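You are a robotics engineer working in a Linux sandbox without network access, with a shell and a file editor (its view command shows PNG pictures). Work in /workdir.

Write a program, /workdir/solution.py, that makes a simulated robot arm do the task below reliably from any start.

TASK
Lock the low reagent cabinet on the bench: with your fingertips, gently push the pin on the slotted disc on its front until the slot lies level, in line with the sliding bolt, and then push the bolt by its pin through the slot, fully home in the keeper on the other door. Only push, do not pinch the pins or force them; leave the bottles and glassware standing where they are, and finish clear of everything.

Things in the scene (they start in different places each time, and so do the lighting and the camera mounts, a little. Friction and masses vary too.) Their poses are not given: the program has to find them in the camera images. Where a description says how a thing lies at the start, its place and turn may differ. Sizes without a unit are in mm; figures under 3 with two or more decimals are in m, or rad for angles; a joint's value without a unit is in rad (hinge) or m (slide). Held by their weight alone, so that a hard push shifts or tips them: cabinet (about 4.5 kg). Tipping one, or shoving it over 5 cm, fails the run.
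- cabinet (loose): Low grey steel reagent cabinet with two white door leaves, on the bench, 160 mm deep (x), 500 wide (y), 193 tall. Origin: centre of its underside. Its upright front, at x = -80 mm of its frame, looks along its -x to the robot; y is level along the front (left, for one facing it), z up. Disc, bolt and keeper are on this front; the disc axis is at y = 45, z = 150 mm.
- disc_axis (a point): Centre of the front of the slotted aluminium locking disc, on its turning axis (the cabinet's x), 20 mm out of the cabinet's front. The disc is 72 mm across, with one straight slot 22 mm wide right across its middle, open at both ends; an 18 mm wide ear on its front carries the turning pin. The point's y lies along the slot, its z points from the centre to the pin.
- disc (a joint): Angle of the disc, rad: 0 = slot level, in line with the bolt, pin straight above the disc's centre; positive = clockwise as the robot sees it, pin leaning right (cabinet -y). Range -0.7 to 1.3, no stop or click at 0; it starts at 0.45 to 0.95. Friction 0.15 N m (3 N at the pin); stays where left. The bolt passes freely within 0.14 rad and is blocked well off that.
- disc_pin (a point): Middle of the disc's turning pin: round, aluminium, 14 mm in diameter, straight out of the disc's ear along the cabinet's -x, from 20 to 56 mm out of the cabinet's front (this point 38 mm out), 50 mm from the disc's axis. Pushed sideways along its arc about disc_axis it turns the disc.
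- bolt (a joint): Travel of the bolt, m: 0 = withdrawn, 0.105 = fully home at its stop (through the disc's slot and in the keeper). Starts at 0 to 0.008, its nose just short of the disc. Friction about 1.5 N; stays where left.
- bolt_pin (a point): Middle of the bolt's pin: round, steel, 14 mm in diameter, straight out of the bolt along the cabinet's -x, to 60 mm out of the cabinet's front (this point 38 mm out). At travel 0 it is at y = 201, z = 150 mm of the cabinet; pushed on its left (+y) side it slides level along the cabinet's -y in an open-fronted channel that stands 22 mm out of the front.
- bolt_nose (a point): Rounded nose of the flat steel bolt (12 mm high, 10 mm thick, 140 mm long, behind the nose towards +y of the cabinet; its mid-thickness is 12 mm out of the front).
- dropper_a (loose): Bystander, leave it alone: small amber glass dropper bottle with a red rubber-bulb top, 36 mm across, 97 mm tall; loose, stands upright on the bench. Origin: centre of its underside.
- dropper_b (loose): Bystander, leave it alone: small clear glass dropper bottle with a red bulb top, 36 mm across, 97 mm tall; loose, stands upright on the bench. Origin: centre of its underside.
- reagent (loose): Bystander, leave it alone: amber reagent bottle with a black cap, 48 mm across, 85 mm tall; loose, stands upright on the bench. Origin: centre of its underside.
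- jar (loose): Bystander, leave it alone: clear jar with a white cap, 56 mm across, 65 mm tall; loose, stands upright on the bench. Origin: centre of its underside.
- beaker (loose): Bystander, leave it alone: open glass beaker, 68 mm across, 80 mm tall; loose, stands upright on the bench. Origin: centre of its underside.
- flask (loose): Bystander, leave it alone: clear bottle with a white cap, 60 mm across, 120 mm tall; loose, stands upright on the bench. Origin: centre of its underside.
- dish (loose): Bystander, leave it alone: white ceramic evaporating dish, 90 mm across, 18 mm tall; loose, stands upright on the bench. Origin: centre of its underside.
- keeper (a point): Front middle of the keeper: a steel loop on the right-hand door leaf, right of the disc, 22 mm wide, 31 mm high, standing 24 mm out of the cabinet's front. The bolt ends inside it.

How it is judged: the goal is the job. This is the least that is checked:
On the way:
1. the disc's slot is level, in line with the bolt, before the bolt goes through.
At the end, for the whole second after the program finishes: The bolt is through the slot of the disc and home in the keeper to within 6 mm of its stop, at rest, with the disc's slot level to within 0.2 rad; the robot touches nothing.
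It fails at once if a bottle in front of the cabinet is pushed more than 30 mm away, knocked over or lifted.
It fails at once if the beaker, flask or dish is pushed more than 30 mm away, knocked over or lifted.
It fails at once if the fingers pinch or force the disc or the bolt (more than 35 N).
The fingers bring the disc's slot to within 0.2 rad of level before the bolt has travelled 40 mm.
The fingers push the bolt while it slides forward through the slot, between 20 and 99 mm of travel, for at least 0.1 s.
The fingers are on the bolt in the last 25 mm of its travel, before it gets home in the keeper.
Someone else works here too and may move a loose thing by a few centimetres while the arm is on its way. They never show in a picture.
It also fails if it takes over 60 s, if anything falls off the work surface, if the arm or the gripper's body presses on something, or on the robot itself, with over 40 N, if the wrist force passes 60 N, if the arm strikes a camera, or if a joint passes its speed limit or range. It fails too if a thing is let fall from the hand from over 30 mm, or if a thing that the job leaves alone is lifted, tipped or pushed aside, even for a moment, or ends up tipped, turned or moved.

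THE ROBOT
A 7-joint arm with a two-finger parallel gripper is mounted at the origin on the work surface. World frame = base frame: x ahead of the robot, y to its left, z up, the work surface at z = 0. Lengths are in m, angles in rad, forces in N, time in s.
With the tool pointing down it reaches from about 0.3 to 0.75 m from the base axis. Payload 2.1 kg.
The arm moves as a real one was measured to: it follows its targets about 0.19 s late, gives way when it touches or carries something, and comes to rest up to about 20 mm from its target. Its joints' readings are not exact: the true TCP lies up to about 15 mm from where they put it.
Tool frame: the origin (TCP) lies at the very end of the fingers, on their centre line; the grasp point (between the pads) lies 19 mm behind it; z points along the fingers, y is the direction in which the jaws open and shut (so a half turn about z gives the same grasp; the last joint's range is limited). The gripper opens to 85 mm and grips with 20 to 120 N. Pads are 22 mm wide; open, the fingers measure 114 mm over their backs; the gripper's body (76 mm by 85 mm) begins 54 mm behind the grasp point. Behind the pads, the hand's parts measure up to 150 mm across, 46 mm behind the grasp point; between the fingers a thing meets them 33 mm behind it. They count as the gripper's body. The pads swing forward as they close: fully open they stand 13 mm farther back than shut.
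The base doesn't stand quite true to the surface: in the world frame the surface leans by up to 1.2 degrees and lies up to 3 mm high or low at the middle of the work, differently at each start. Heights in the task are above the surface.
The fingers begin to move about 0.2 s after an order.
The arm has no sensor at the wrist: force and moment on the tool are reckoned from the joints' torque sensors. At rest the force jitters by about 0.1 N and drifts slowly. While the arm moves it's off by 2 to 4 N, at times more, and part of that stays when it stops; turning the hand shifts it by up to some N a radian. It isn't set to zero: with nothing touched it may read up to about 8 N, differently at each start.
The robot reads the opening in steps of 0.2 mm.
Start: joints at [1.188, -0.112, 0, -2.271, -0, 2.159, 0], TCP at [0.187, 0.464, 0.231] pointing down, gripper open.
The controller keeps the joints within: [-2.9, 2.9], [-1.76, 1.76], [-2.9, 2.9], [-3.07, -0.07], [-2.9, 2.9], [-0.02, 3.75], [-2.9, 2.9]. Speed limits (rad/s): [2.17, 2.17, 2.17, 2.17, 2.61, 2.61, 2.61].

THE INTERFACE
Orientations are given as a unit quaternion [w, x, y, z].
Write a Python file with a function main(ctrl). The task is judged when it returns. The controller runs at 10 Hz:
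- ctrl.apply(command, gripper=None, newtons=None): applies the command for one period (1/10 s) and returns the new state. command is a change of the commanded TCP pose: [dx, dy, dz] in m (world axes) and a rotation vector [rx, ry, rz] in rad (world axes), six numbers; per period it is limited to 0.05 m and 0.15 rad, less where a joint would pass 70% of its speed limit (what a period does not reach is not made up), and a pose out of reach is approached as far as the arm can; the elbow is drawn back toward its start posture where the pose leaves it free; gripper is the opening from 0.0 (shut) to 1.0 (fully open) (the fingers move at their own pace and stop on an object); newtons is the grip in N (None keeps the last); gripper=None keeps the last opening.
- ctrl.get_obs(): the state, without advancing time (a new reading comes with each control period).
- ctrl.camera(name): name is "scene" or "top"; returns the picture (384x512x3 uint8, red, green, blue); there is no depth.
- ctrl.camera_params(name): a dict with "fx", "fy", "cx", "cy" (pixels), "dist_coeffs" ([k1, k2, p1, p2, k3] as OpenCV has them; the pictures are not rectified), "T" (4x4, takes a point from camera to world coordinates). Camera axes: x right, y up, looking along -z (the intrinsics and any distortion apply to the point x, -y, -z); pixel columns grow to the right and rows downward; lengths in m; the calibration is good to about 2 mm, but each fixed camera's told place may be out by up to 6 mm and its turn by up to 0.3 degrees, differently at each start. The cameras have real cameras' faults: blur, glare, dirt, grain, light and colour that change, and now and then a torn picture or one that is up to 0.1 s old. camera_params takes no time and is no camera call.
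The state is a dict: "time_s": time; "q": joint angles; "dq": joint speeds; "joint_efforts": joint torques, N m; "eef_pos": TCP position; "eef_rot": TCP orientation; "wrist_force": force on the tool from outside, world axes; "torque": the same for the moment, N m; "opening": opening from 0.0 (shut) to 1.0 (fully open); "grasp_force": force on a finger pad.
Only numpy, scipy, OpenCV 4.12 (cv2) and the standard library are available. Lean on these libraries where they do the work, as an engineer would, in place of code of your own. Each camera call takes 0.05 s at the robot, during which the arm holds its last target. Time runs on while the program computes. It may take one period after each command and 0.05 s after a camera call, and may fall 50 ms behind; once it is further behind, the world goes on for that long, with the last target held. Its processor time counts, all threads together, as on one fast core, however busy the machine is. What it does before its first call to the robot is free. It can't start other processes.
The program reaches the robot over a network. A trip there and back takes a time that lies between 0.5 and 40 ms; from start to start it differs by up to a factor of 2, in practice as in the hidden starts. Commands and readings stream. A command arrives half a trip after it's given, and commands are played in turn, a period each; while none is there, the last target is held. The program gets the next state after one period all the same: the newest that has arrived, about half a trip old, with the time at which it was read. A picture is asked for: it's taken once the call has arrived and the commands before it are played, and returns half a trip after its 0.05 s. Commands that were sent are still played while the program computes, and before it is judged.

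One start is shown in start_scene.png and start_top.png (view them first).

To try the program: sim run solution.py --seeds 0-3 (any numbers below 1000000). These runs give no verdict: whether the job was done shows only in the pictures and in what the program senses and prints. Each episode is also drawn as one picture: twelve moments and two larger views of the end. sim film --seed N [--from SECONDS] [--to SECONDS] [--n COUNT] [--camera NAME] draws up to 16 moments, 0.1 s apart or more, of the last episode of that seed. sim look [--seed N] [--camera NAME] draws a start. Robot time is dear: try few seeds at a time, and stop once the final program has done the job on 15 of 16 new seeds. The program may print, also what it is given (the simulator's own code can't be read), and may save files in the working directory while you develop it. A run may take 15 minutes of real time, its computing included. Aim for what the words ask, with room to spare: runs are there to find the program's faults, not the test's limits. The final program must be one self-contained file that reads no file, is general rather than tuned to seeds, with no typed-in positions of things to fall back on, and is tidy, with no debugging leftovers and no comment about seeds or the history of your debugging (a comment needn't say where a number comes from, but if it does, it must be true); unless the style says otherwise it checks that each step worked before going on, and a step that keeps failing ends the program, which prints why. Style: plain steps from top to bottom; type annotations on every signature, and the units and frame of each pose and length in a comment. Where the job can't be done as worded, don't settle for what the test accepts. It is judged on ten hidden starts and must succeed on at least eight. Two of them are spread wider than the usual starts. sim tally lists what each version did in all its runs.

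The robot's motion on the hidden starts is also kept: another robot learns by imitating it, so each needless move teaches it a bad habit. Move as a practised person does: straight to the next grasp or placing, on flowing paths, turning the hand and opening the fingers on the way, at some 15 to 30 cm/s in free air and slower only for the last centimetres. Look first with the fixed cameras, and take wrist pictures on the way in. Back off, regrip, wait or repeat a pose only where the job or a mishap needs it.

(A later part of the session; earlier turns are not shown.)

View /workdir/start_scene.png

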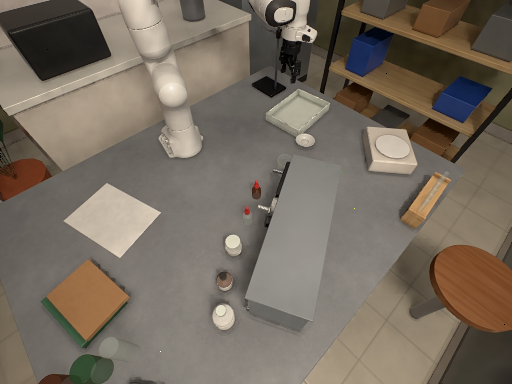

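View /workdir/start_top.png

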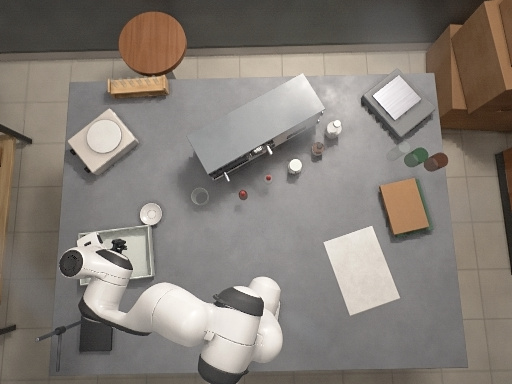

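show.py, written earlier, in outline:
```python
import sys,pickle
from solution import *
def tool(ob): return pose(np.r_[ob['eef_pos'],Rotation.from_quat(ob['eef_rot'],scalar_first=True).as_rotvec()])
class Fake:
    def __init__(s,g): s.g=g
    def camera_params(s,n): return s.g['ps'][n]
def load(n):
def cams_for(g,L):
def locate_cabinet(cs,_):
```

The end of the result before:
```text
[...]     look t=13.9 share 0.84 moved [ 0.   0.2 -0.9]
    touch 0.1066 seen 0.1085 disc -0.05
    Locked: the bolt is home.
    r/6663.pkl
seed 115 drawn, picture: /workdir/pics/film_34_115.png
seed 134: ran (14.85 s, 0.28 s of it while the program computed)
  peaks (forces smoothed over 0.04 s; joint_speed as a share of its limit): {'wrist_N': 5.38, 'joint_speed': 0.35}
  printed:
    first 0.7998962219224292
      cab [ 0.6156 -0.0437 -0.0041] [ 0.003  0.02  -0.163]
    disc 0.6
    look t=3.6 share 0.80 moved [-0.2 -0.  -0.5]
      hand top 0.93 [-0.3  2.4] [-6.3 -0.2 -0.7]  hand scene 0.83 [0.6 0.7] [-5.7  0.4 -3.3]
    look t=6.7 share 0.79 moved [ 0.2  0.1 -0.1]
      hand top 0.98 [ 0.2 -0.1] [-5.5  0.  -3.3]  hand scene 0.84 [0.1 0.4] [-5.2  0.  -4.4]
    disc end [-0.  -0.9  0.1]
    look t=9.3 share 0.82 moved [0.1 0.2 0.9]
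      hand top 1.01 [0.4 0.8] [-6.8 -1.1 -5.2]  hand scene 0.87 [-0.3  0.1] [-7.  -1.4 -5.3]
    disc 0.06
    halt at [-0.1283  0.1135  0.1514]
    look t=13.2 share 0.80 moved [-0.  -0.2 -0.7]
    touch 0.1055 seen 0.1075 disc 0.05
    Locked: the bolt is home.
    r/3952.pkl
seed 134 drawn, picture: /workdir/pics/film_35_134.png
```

```bash
cd /workdir; cat > lim2.py <<'E'
from show import *
import glob
np.set_printoptions(precision=2)
for f in sorted(glob.glob('r/*')):
    g,_=load(f[2:6]); A=[e for e in g['ev'] if e[0]=='a']; q=np.array([e[2]['q'] for e in A]); cab=A[-1][4]
    print(f,cab[:2,3],'%.2f'%np.arctan2(cab[1,0],cab[0,0]),q.min(0),q.max(0))
E
python3 lim2.py; python3 show.py 5600 4042 6663 >/dev/null;  python3 -c "
from show import *; trace(5600)" | sed -n 70,145p; python3 -c "
from show import *; trace(6663)" | sed -n 36,135p | cut -c1-70
```

View /workdir/v0.png

View /workdir/pics/film_33_198.png

```text
r/0661.pkl [ 0.57 -0.05] -0.20 [ 0.14 -0.86 -0.6  -2.89 -0.8   2.09 -1.03] [ 1.19  0.04  0.25 -2.27  0.    2.92  0.  ]
r/3952.pkl [ 0.62 -0.04] -0.16 [ 0.1  -0.71 -0.51 -2.78 -0.64  2.11 -1.19] [ 1.19  0.13  0.33 -2.27 -0.    2.93  0.  ]
r/4042.pkl [ 0.67 -0.17] -0.68 [ 0.03 -0.53 -0.39 -2.58 -0.5   2.07 -0.66] [ 1.19  0.52  0.03 -1.71 -0.    2.76  0.  ]
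r/5539.pkl [ 0.57 -0.02] 0.09 [ 0.15 -0.91 -0.8  -2.92 -0.72  2.11 -1.49] [ 1.19 -0.1   0.28 -2.27  0.    3.01  0.  ]
r/5600.pkl [0.67 0.03] 0.58 [ 0.24 -0.68 -1.74 -2.96 -0.37  2.16 -2.79] [ 1.56 -0.08 -0.   -2.27  0.7   3.03  0.  ]
r/6663.pkl [ 0.63 -0.01] 0.41 [ 0.19 -0.77 -0.96 -2.97 -0.46  2.15 -2.35] [ 1.19 -0.1   0.12 -2.27  0.39  3.03  0.  ]
7.12 [-127.   27.  200.] [-126.1   27.4  201.3] [-5.  -2.5  0.6] [ 1.  -0.2 -1.2 -2.5  0.3  2.7 -2.5]
cam
cam
7.42 [-127.8   25.9  199.9] [-126.6   27.3  200.9] [-4.4 -3.1  1.3] [ 1.  -0.2 -1.1 -2.5  0.3  2.7 -2.5]
7.52 [-129.3   21.6  201.9] [-126.5   27.2  200.9] [-3.  -1.6 -0.2] [ 1.  -0.2 -1.1 -2.5  0.3  2.7 -2.5]
7.62 [-133.3   14.   207.2] [-127.1   26.9  201.2] [-1.7  0.7 -0.4] [ 1.  -0.2 -1.1 -2.5  0.3  2.7 -2.5]
7.72 [-141.    14.1  217.3] [-130.4   25.6  202. ] [-0.7  1.3 -1.7] [ 1.  -0.2 -1.1 -2.5  0.3  2.7 -2.5]
7.82 [-150.6   17.   229.8] [-137.3   22.5  205.4] [-0.7  0.4 -1. ] [ 0.9 -0.2 -1.  -2.5  0.3  2.7 -2.5]
7.92 [-155.1   20.8  235. ] [-144.3   19.6  213.5] [-1.   1.  -1.5] [ 0.8 -0.2 -1.  -2.5  0.2  2.7 -2.5]
8.02 [-156.1   27.   234.9] [-148.5   18.8  223.4] [-1.   0.1 -1. ] [ 0.8 -0.2 -0.9 -2.5  0.2  2.6 -2.5]
8.12 [-157.    37.1  234.6] [-150.8   22.3  230.2] [-1.6 -1.4 -0.3] [ 0.7 -0.3 -0.9 -2.5  0.2  2.6 -2.5]
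8.22 [-157.8   51.6  234.1] [-152.2   32.   233.1] [-2.3 -0.4 -0.8] [ 0.7 -0.3 -0.8 -2.5  0.2  2.6 -2.5]
8.32 [-158.5   70.6  233.2] [-153.3   48.1  233.5] [-1.9 -0.4 -2.5] [ 0.6 -0.3 -0.8 -2.5  0.2  2.6 -2.4]
8.42 [-159.1   93.8  232. ] [-154.2   69.5  232.6] [-1.5 -0.7 -2.5] [ 0.6 -0.3 -0.7 -2.6  0.1  2.6 -2.4]
8.52 [-159.6  120.5  230.3] [-154.7   94.6  231.6] [-1.4  0.  -0.4] [ 0.6 -0.4 -0.6 -2.6  0.1  2.6 -2.3]
8.62 [-159.9  149.   228. ] [-154.4  122.2  230.5] [-1.8  0.5 -0.7] [ 0.5 -0.4 -0.5 -2.7  0.1  2.6 -2.3]
8.72 [-160.   176.2  225. ] [-154.2  151.4  228.9] [-0.6  0.1 -0.3] [ 0.5 -0.4 -0.5 -2.7  0.1  2.7 -2.2]
8.82 [-159.4  202.9  217.1] [-154.5  180.   226.2] [-0.2  1.2 -0.5] [ 0.5 -0.5 -0.4 -2.8  0.1  2.7 -2.1]
8.92 [-158.2  225.1  205.5] [-155.6  206.2  220.4] [-2.   1.1  0.3] [ 0.5 -0.5 -0.3 -2.8  0.1  2.7 -2.1]
9.02 [-156.6  238.   194.3] [-158.4  225.9  210.9] [-1.5  2.8 -0.4] [ 0.5 -0.5 -0.3 -2.9  0.1  2.8 -2. ]
9.12 [-155.   242.   185.1] [-162.3  236.5  200.5] [-2.1  2.3 -1.2] [ 0.5 -0.5 -0.2 -2.9  0.1  2.8 -2. ]
9.22 [-151.3  241.9  176.9] [-164.8  239.5  191.9] [-3.   1.5 -0.4] [ 0.5 -0.5 -0.2 -3.   0.1  2.9 -2. ]
9.32 [-144.8  241.2  168.7] [-163.4  239.8  185.2] [-2.9  1.1  0.7] [ 0.5 -0.5 -0.2 -3.   0.1  2.9 -2. ]
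9.42 [-137.4  239.8  160.8] [-159.3  240.8  177.5] [-2.1  1.7  0.5] [ 0.5 -0.4 -0.3 -3.   0.1  3.  -2. ]
9.52 [-130.4  237.5  153.5] [-153.1  242.   168.8] [-2.8  0.4  0.1] [ 0.6 -0.4 -0.3 -2.9  0.2  3.  -2. ]
9.62 [-127.  236.  150.] [-145.5  241.7  160.4] [-2.5  0.5 -0.1] [ 0.6 -0.3 -0.4 -2.9  0.2  3.  -2. ]
9.72 [-127.  236.  150.] [-138.5  239.8  153.3] [-2.1  1.  -1.5] [ 0.7 -0.3 -0.4 -2.9  0.2  3.  -2.1]
9.82 [-127.  236.  150.] [-133.1  237.6  148.7] [-1.3  1.1 -2.2] [ 0.7 -0.3 -0.4 -2.9  0.2  3.  -2.1]
9.92 [-127.  236.  150.] [-129.   235.8  146.5] [-0.9  1.7 -0.9] [ 0.7 -0.2 -0.4 -2.8  0.3  3.  -2.1]
10.02 [-127.  236.  150.] [-126.2  234.3  145.7] [-1.3  2.3 -0.6] [ 0.7 -0.2 -0.4 -2.8  0.3  3.  -2.1]
cam
cam
10.32 [-130.9  234.9  149.2] [-127.6  231.7  145.6] [-1.8  1.7 -0.9] [ 0.7 -0.2 -0.4 -2.8  0.3  3.  -2.1]
10.42 [-130.   231.5  149.4] [-127.5  231.2  145.7] [-2.1  1.8 -1.2] [ 0.7 -0.2 -0.4 -2.8  0.3  3.  -2.1]
10.52 [-128.8  226.7  149.6] [-127.1  228.7  146.3] [-1.9  2.3 -1.5] [ 0.7 -0.2 -0.4 -2.8  0.3  3.  -2.1]
10.62 [-127.8  221.9  149.8] [-126.4  224.3  147.5] [-1.8  1.5 -1.5] [ 0.7 -0.2 -0.4 -2.8  0.3  3.  -2.1]
10.72 [-127.2  217.   150. ] [-125.7  219.1  148.8] [-1.   0.8 -2.6] [ 0.7 -0.2 -0.4 -2.8  0.3  3.  -2.2]
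10.82 [-127.   212.2  150. ] [-125.4  214.   150. ] [-2.2  1.  -2.6] [ 0.7 -0.2 -0.5 -2.8  0.3  3.  -2.2]
10.92 [-127.   206.8  150. ] [-125.5  210.3  150.4] [-1.5  2.3 -4.1] [ 0.7 -0.2 -0.5 -2.8  0.3  3.  -2.2]
11.02 [-127.   200.8  150. ] [-125.5  207.6  150.4] [-1.7  2.9 -3. ] [ 0.8 -0.2 -0.5 -2.8  0.3  3.  -2.2]
11.12 [-127.  194.  150.] [-125.6  203.7  150.4] [-1.   3.5 -2.1] [ 0.8 -0.2 -0.5 -2.8  0.4  3.  -2.2]
11.22 [-127.   186.3  150. ] [-125.8  198.   150.5] [-1.6  4.1 -2.5] [ 0.8 -0.2 -0.5 -2.8  0.4  3.  -2.3]
11.32 [-127.   178.5  150. ] [-126.1  190.7  150.7] [-0.6  3.7 -2.2] [ 0.8 -0.2 -0.5 -2.8  0.4  3.  -2.3]
11.42 [-127.   170.6  150. ] [-126.5  182.5  150.9] [ 0.3  4.  -1.9] [ 0.8 -0.2 -0.6 -2.8  0.4  3.  -2.3]
11.52 [-127.   162.8  150. ] [-126.8  174.1  151. ] [ 0.1  3.2 -2.6] [ 0.8 -0.2 -0.6 -2.8  0.4  3.  -2.4]
11.62 [-127.   154.9  150. ] [-127.   165.8  151.1] [-1.1  3.1 -2.2] [ 0.8 -0.2 -0.6 -2.7  0.4  3.  -2.4]
11.72 [-127.   147.1  150. ] [-127.1  157.8  151.1] [-0.4  2.6 -1.4] [ 0.8 -0.2 -0.6 -2.7  0.5  3.  -2.4]
11.82 [-127.   139.2  150. ] [-127.1  150.1  151.1] [-1.9  3.  -0.1] [ 0.8 -0.2 -0.6 -2.7  0.5  2.9 -2.5]
11.92 [-127.   131.5  150. ] [-127.1  142.8  151.1] [-3.1  3.7  0.4] [ 0.8 -0.2 -0.6 -2.7  0.5  2.9 -2.5]
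12.02 [-127.   125.3  150. ] [-127.1  135.9  151. ] [-3.4  3.7  1.4] [ 0.8 -0.1 -0.6 -2.7  0.5  2.9 -2.5]
12.12 [-127.   120.7  150. ] [-127.   129.7  151. ] [-3.4  3.8  1.5] [ 0.8 -0.1 -0.6 -2.7  0.6  2.9 -2.6]
12.22 [-127.   117.2  150. ] [-127.   124.1  150.8] [-2.3  4.9  1.9] [ 0.8 -0.1 -0.6 -2.7  0.6  2.9 -2.6]
12.32 [-127.   114.2  150. ] [-127.   119.1  150.7] [-2.6  4.7  2.2] [ 0.7 -0.1 -0.6 -2.6  0.6  2.9 -2.6]
12.42 [-127.   111.3  150. ] [-127.   114.7  150.6] [-2.9  4.1  2.4] [ 0.7 -0.1 -0.6 -2.6  0.6  2.9 -2.6]
12.52 [-127.   108.3  150. ] [-126.9  110.9  150.5] [-2.4  4.1  1.7] [ 0.7 -0.1 -0.6 -2.6  0.6  2.9 -2.6]
12.62 [-127.   105.4  150. ] [-126.8  108.9  150.2] [-3.7  6.2  2.3] [ 0.7 -0.1 -0.6 -2.6  0.6  2.9 -2.7]
12.72 [-127.   102.5  150. ] [-126.8  108.9  150. ] [-5.1  7.9  4.3] [ 0.7 -0.1 -0.6 -2.6  0.6  2.9 -2.7]
12.82 [-127.    99.5  150. ] [-126.9  108.9  150.1] [-4.5  8.7  3.4] [ 0.7 -0.1 -0.6 -2.6  0.6  2.9 -2.7]
12.92 [-128.1  103.4  150.8] [-126.9  109.   150.2] [-4.   7.6  2.5] [ 0.7 -0.1 -0.6 -2.6  0.7  2.9 -2.7]
13.02 [-131.   113.4  153.4] [-126.9  109.2  150.3] [-4.   5.1  1.2] [ 0.7 -0.1 -0.6 -2.6  0.6  2.9 -2.7]
13.12 [-135.   122.1  158.4] [-127.3  109.4  150.3] [-2.   2.6  0.4] [ 0.7 -0.1 -0.6 -2.6  0.6  2.9 -2.7]
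13.22 [-139.3  126.5  165.6] [-128.5  110.2  151.4] [-0.7  3.2 -0.2] [ 0.6 -0.1 -0.6 -2.6  0.6  2.9 -2.6]
13.32 [-144.3  130.7  176.5] [-130.9  111.4  155.6] [-1.1  0.9 -0.4] [ 0.6 -0.1 -0.5 -2.6  0.5  2.9 -2.5]
13.42 [-150.1  134.6  192.5] [-133.8  113.1  164.9] [-1.1  1.1 -0.3] [ 0.6 -0.2 -0.5 -2.7  0.4  2.9 -2.5]
13.52 [-156.4  137.4  213.7] [-138.1  117.7  179.6] [-1.7  2.2 -2.7] [ 0.5 -0.2 -0.4 -2.7  0.3  2.8 -2.4]
13.62 [-161.   138.6  232.3] [-143.3  123.   200.7] [-2.2  0.9 -2.5] [ 0.4 -0.3 -0.4 -2.7  0.3  2.8 -2.3]
13.72 [-163.9  138.8  244.9] [-149.2  127.6  224.6] [-1.3 -0.3 -1.2] [ 0.4 -0.4 -0.3 -2.7  0.2  2.7 -2.3]
13.82 [-165.   138.9  250. ] [-155.3  131.9  245.1] [-2.  -0.1  0.2] [ 0.4 -0.4 -0.3 -2.7  0.2  2.7 -2.3]
13.92 [-165.   138.9  250. ] [-160.9  136.1  257.4] [-1.5  0.9 -1.4] [ 0.3 -0.5 -0.3 -2.7  0.2  2.6 -2.3]
14.02 [-165.   138.9  250. ] [-165.2  140.1  261.2] [-1.7  1.6 -1.6] [ 0.3 -0.5 -0.3 -2.7  0.2  2.6 -2.3]
14.12 [-165.   138.9  250. ] [-168.   143.3  259.8] [-1.4  1.9 -1.8] [ 0.3 -0.5 -0.3 -2.7  0.2  2.6 -2.3]
cam
cam
14.36 [-164.5  139.2  250. ] [-169.9  147.3  255.2] [-0.6  1.1 -1.9] [ 0.3 -0.5 -0.3 -2.8  0.2  2.6 -2.3]
14.46 [-164.1  142.2  247.9] [-170.   147.8  254.5] [-0.9  0.6 -1.2] [ 0.3 -0.5 -0.3 -2.8  0.2  2.6 -2.3]
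14.56 [-163.1  149.8  242.6] [-170.1  150.4  251.8] [-1.1 -0.2 -0.9] [ 0.3 -0.5 -0.3 -2.8  0.2  2.6 -2.3]
cam
cam
3.88 [-167.3   -8.2  248.4] [-161.6   -5.5  246.5] [-1.6 -0.4 -1.3] [ 
3.98 [-167.2   -8.8  244.1] [-161.3   -6.   246.3] [-1.8 -0.1 -1. ] [ 
4.08 [-166.1  -10.1  233.5] [-160.3   -7.7  245. ] [-1.   0.2 -0.2] [ 
4.18 [-162.9  -11.2  220.4] [-158.7   -9.4  239.7] [-1.8 -0.1 -0.3] [ 
4.28 [-158.4  -11.7  209.1] [-158.1  -11.5  229. ] [-0.4 -0.8 -1. ] [ 
4.38 [-152.7  -11.7  199.4] [-156.6  -12.5  216.4] [-0.7  0.2 -1. ] [ 
4.48 [-142.2  -11.   191.2] [-152.2  -11.4  204.7] [-2.6 -0.4 -0.3] [ 
4.58 [-133.1   -9.9  185.7] [-145.6   -7.8  193.6] [-2.  -0.5 -1.7] [ 
4.68 [-128.1   -8.7  183. ] [-139.    -4.5  185.3] [ 0.5  0.5 -2.3] [ 
4.78 [-127.    -7.5  182.5] [-133.8   -3.7  180.4] [ 0.5  0.1 -2.1] [ 
4.88 [-127.    -4.3  183.6] [-130.9   -4.7  178.2] [ 0.9  0.6 -2.2] [ 
4.98 [-127.     0.   185.6] [-128.4   -3.9  178.7] [ 0.4  1.6 -2.8] [ 
5.08 [-127.     3.8  187.5] [-126.7   -2.4  180.9] [-0.2  0.2 -2.1] [ 
5.18 [-127.     6.5  189.1] [-125.6   -1.8  183.1] [-0.2 -0.4 -2.9] [ 
5.28 [-127.     8.8  190.9] [-124.8   -1.5  185.1] [-0.5 -0.6 -2.9] [ 
5.38 [-127.    11.2  192.6] [-123.7   -0.9  187.4] [-0.5  0.1 -3.2] [ 
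5.48 [-127.    13.8  194.2] [-122.1    0.5  190.2] [-0.6  0.1 -2.6] [ 
5.58 [-127.    16.4  195.6] [-120.7    3.   192.9] [-1.4 -1.5 -4. ] [ 
5.68 [-127.   19.  197.] [-121.2    4.6  194.1] [-0.1 -2.6 -4.1] [ 0.6
5.78 [-127.    21.8  198.2] [-121.6    6.4  195.4] [-0.  -3.4 -4.5] [ 
5.88 [-127.    24.6  199.2] [-121.6    9.5  196.9] [ 0.1 -3.6 -3.5] [ 
5.98 [-127.   27.  200.] [-121.7   13.4  198.6] [ 0.3 -3.3 -3.7] [ 0.5
6.08 [-127.   27.  200.] [-121.8   17.6  200. ] [ 1.1 -4.1 -2.6] [ 0.5
6.18 [-127.   27.  200.] [-122.4   20.9  201. ] [ 2.1 -4.8 -2.4] [ 0.5
6.28 [-127.   27.  200.] [-123.2   23.1  201.6] [ 2.2 -5.  -1.5] [ 0.5
6.38 [-127.   27.  200.] [-124.    24.8  202. ] [ 2.8 -4.9 -2.1] [ 0.5
6.48 [-127.   27.  200.] [-124.6   26.1  202.3] [ 2.3 -4.1 -1.7] [ 0.5
6.58 [-127.   27.  200.] [-125.    27.   202.4] [ 2.7 -4.8 -1.3] [ 0.4
6.68 [-127.   27.  200.] [-125.2   27.7  202.5] [ 2.6 -4.2 -1.6] [ 0.4
cam
cam
6.92 [-126.8   26.4  198.8] [-125.6   28.   201.5] [ 2.9 -3.6 -2.2] [ 
7.03 [-128.    22.3  201.2] [-126.4   27.9  201.3] [ 1.4 -1.8 -0.9] [ 
7.12 [-131.6   14.9  207.1] [-130.2   27.5  200.6] [-0.   0.9 -1.1] [ 
7.22 [-139.2   14.9  217.3] [-135.7   25.6  202.6] [-0.6  0.3 -1.8] [ 
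7.33 [-149.5   17.7  229.4] [-141.9   23.5  209.8] [-0.5  0.7 -3.3] [ 
7.42 [-155.    21.4  235. ] [-147.7   22.4  221.2] [-0.4 -0.1 -0.7] [ 
7.53 [-156.    27.2  234.9] [-151.8   23.8  231.7] [-0.3 -1.   0.2] [ 
7.62 [-156.9   37.   234.6] [-154.2   29.5  237.3] [-0.6 -0.8  0.4] [ 
7.72 [-157.8   51.2  234.1] [-156.    40.7  238.2] [-1.5 -0.3 -0.9] [ 
7.83 [-158.5   70.   233.3] [-157.    56.8  236.8] [-0.8 -0.8 -0.4] [ 
7.92 [-159.1   93.1  232.1] [-157.7   77.4  234.7] [-0.5 -1.7 -1.4] [ 
8.03 [-159.6  119.8  230.4] [-157.8  101.5  232.7] [ 0.2 -3.  -1.6] [ 
8.12 [-159.9  148.4  228.1] [-157.7  127.8  230.7] [-0.2 -1.9 -0.8] [ 
8.22 [-160.   175.7  225. ] [-158.8  153.5  228.2] [-0.9 -0.6 -2.5] [ 
8.32 [-159.5  202.5  217.2] [-160.3  177.6  224.7] [-1.  -0.3 -0.7] [ 
8.43 [-158.2  224.8  205.7] [-161.6  200.3  218.6] [-0.   0.  -0.7] [ 
8.53 [-156.7  237.9  194.5] [-163.2  219.2  209.8] [-2.   1.1 -0.8] [ 
8.62 [-155.   242.   185.2] [-165.   230.5  200.5] [-1.7  0.  -1.4] [ 
8.72 [-151.3  241.9  177. ] [-165.   233.8  192.1] [-2.1 -0.7 -1.6] [ 
8.82 [-144.8  241.2  168.7] [-162.1  233.   184.5] [-1.4 -0.7 -1.2] [ 
8.93 [-137.5  239.8  160.8] [-158.1  232.4  175.5] [-0.6 -0.7 -0.7] [ 
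9.03 [-130.4  237.5  153.5] [-151.7  232.8  166.8] [-1.3 -0.1 -0.4] [ 
9.12 [-127.  236.  150.] [-143.9  233.6  158.7] [-0.9 -0.5 -0.8] [ 0.3
9.22 [-127.  236.  150.] [-137.   234.3  151.8] [-1.1 -0.2 -1.2] [ 0.3
9.32 [-127.  236.  150.] [-131.6  235.3  147.4] [-1.5 -0.4 -1.3] [ 0.3
9.43 [-127.  236.  150.] [-127.8  236.1  145.4] [-2.1 -0.8 -1.7] [ 0.3
9.53 [-127.  236.  150.] [-125.3  236.8  145.1] [-1.4 -0.9 -1.4] [ 0.3
cam
cam
9.82 [-128.8  235.8  148.9] [-125.2  237.1  145.1] [-1.4 -0.5 -1.9] [ 
9.93 [-128.4  232.4  149.2] [-125.2  236.3  145.2] [-1.7 -0.2 -1.9] [ 
10.03 [-127.8  227.5  149.5] [-125.   233.2  145.5] [-0.7 -0.3 -1.9] [
10.12 [-127.4  222.6  149.8] [-124.8  227.8  145.9] [-0.4 -0.2 -2.3] [
10.22 [-127.1  217.7  149.9] [-124.6  221.7  146.4] [ 0.   0.8 -1.8] [
10.32 [-127.   212.7  150. ] [-124.6  216.3  146.8] [ 0.2  2.1 -2.6] [
10.43 [-127.   207.5  150. ] [-124.8  213.2  146.9] [ 0.3  3.2 -2.5] [
10.53 [-127.   201.5  150. ] [-124.9  209.8  147. ] [ 0.2  3.6 -2.5] [
10.62 [-127.   194.7  150. ] [-125.1  204.7  147.2] [ 0.4  3.6 -2.7] [
10.72 [-127.   187.1  150. ] [-125.3  197.8  147.6] [ 1.   3.2 -3.5] [
10.82 [-127.   179.2  150. ] [-125.6  189.6  148.1] [ 0.7  3.3 -2.5] [
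10.93 [-127.   171.3  150. ] [-125.9  180.7  148.8] [-0.2  3.1 -2.7] [
11.03 [-127.   163.4  150. ] [-126.2  171.9  149.6] [ 0.1  2.8 -2.8] [
11.12 [-127.   155.5  150. ] [-126.6  163.4  150.4] [-0.6  1.9 -2.7] [
11.22 [-127.   147.6  150. ] [-127.   155.6  151.1] [ 0.1  2.4 -3.2] [
11.32 [-127.   139.7  150. ] [-127.5  148.2  151.8] [-1.3  2.1 -3.3] [
11.43 [-127.   131.9  150. ] [-128.   141.1  152.6] [-1.9  1.9 -2.8] [
11.53 [-127.   125.6  150. ] [-128.5  134.3  153.4] [-1.   2.4 -3.3] [
11.62 [-127.   120.8  150. ] [-128.8  128.4  154. ] [-1.5  1.8 -2.7] [
11.72 [-127.   117.3  150. ] [-128.9  123.7  153.9] [-1.8  2.  -1.5] [
11.82 [-127.   114.3  150. ] [-128.8  120.   153.8] [-3.1  2.3  0.2] [
11.93 [-127.   111.4  150. ] [-128.8  116.8  153.7] [-3.4  2.7  0.8] [
12.03 [-127.   108.4  150. ] [-128.6  113.7  153.6] [-4.2  2.1  0.8] [
12.12 [-127.   105.5  150. ] [-128.3  112.5  153.4] [-4.3  3.1  0.7] [
12.22 [-127.   102.5  150. ] [-128.2  112.4  153. ] [-6.2  5.1  3.5] [
12.32 [-127.    99.5  150. ] [-128.2  112.3  153.1] [-6.3  6.3  3.8] [
12.43 [-128.   102.9  150.8] [-128.2  112.4  153.1] [-5.6  5.1  3. ] [
12.53 [-130.5  111.5  153.3] [-128.1  112.7  153. ] [-2.9  0.7 -0.2] [
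12.62 [-134.1  121.9  157.9] [-127.8  112.8  153.6] [-2.4 -0.6 -0.5] [
12.72 [-137.8  127.1  163.9] [-126.9  113.6  154.9] [-1.8 -0.2 -1.7] [
12.82 [-142.   131.2  172.2] [-126.1  115.   157.8] [-0.9 -1.  -2.4] [
12.93 [-146.8  135.2  183.9] [-127.7  118.3  163.1] [-0.2 -0.7 -2.5] [
13.03 [-152.3  138.8  200.2] [-131.4  123.2  173.2] [-0.7  0.5 -2.9] [
13.12 [-157.7  141.2  219.4] [-136.6  128.7  189.5] [-0.2  0.7 -2.6] [
13.22 [-161.6  142.1  235.2] [-142.8  133.4  210.6] [ 0.3  0.8 -1.5] [
13.32 [-164.1  142.3  245.7] [-149.8  137.1  231.9] [0.  0.6 0.5] [ 0.
13.43 [-165.   142.4  250. ] [-156.9  139.9  248.2] [-1.9 -0.5  0.7] [
13.53 [-165.   142.4  250. ] [-163.1  142.3  256.7] [-2.1  0.4  0.2] [
```

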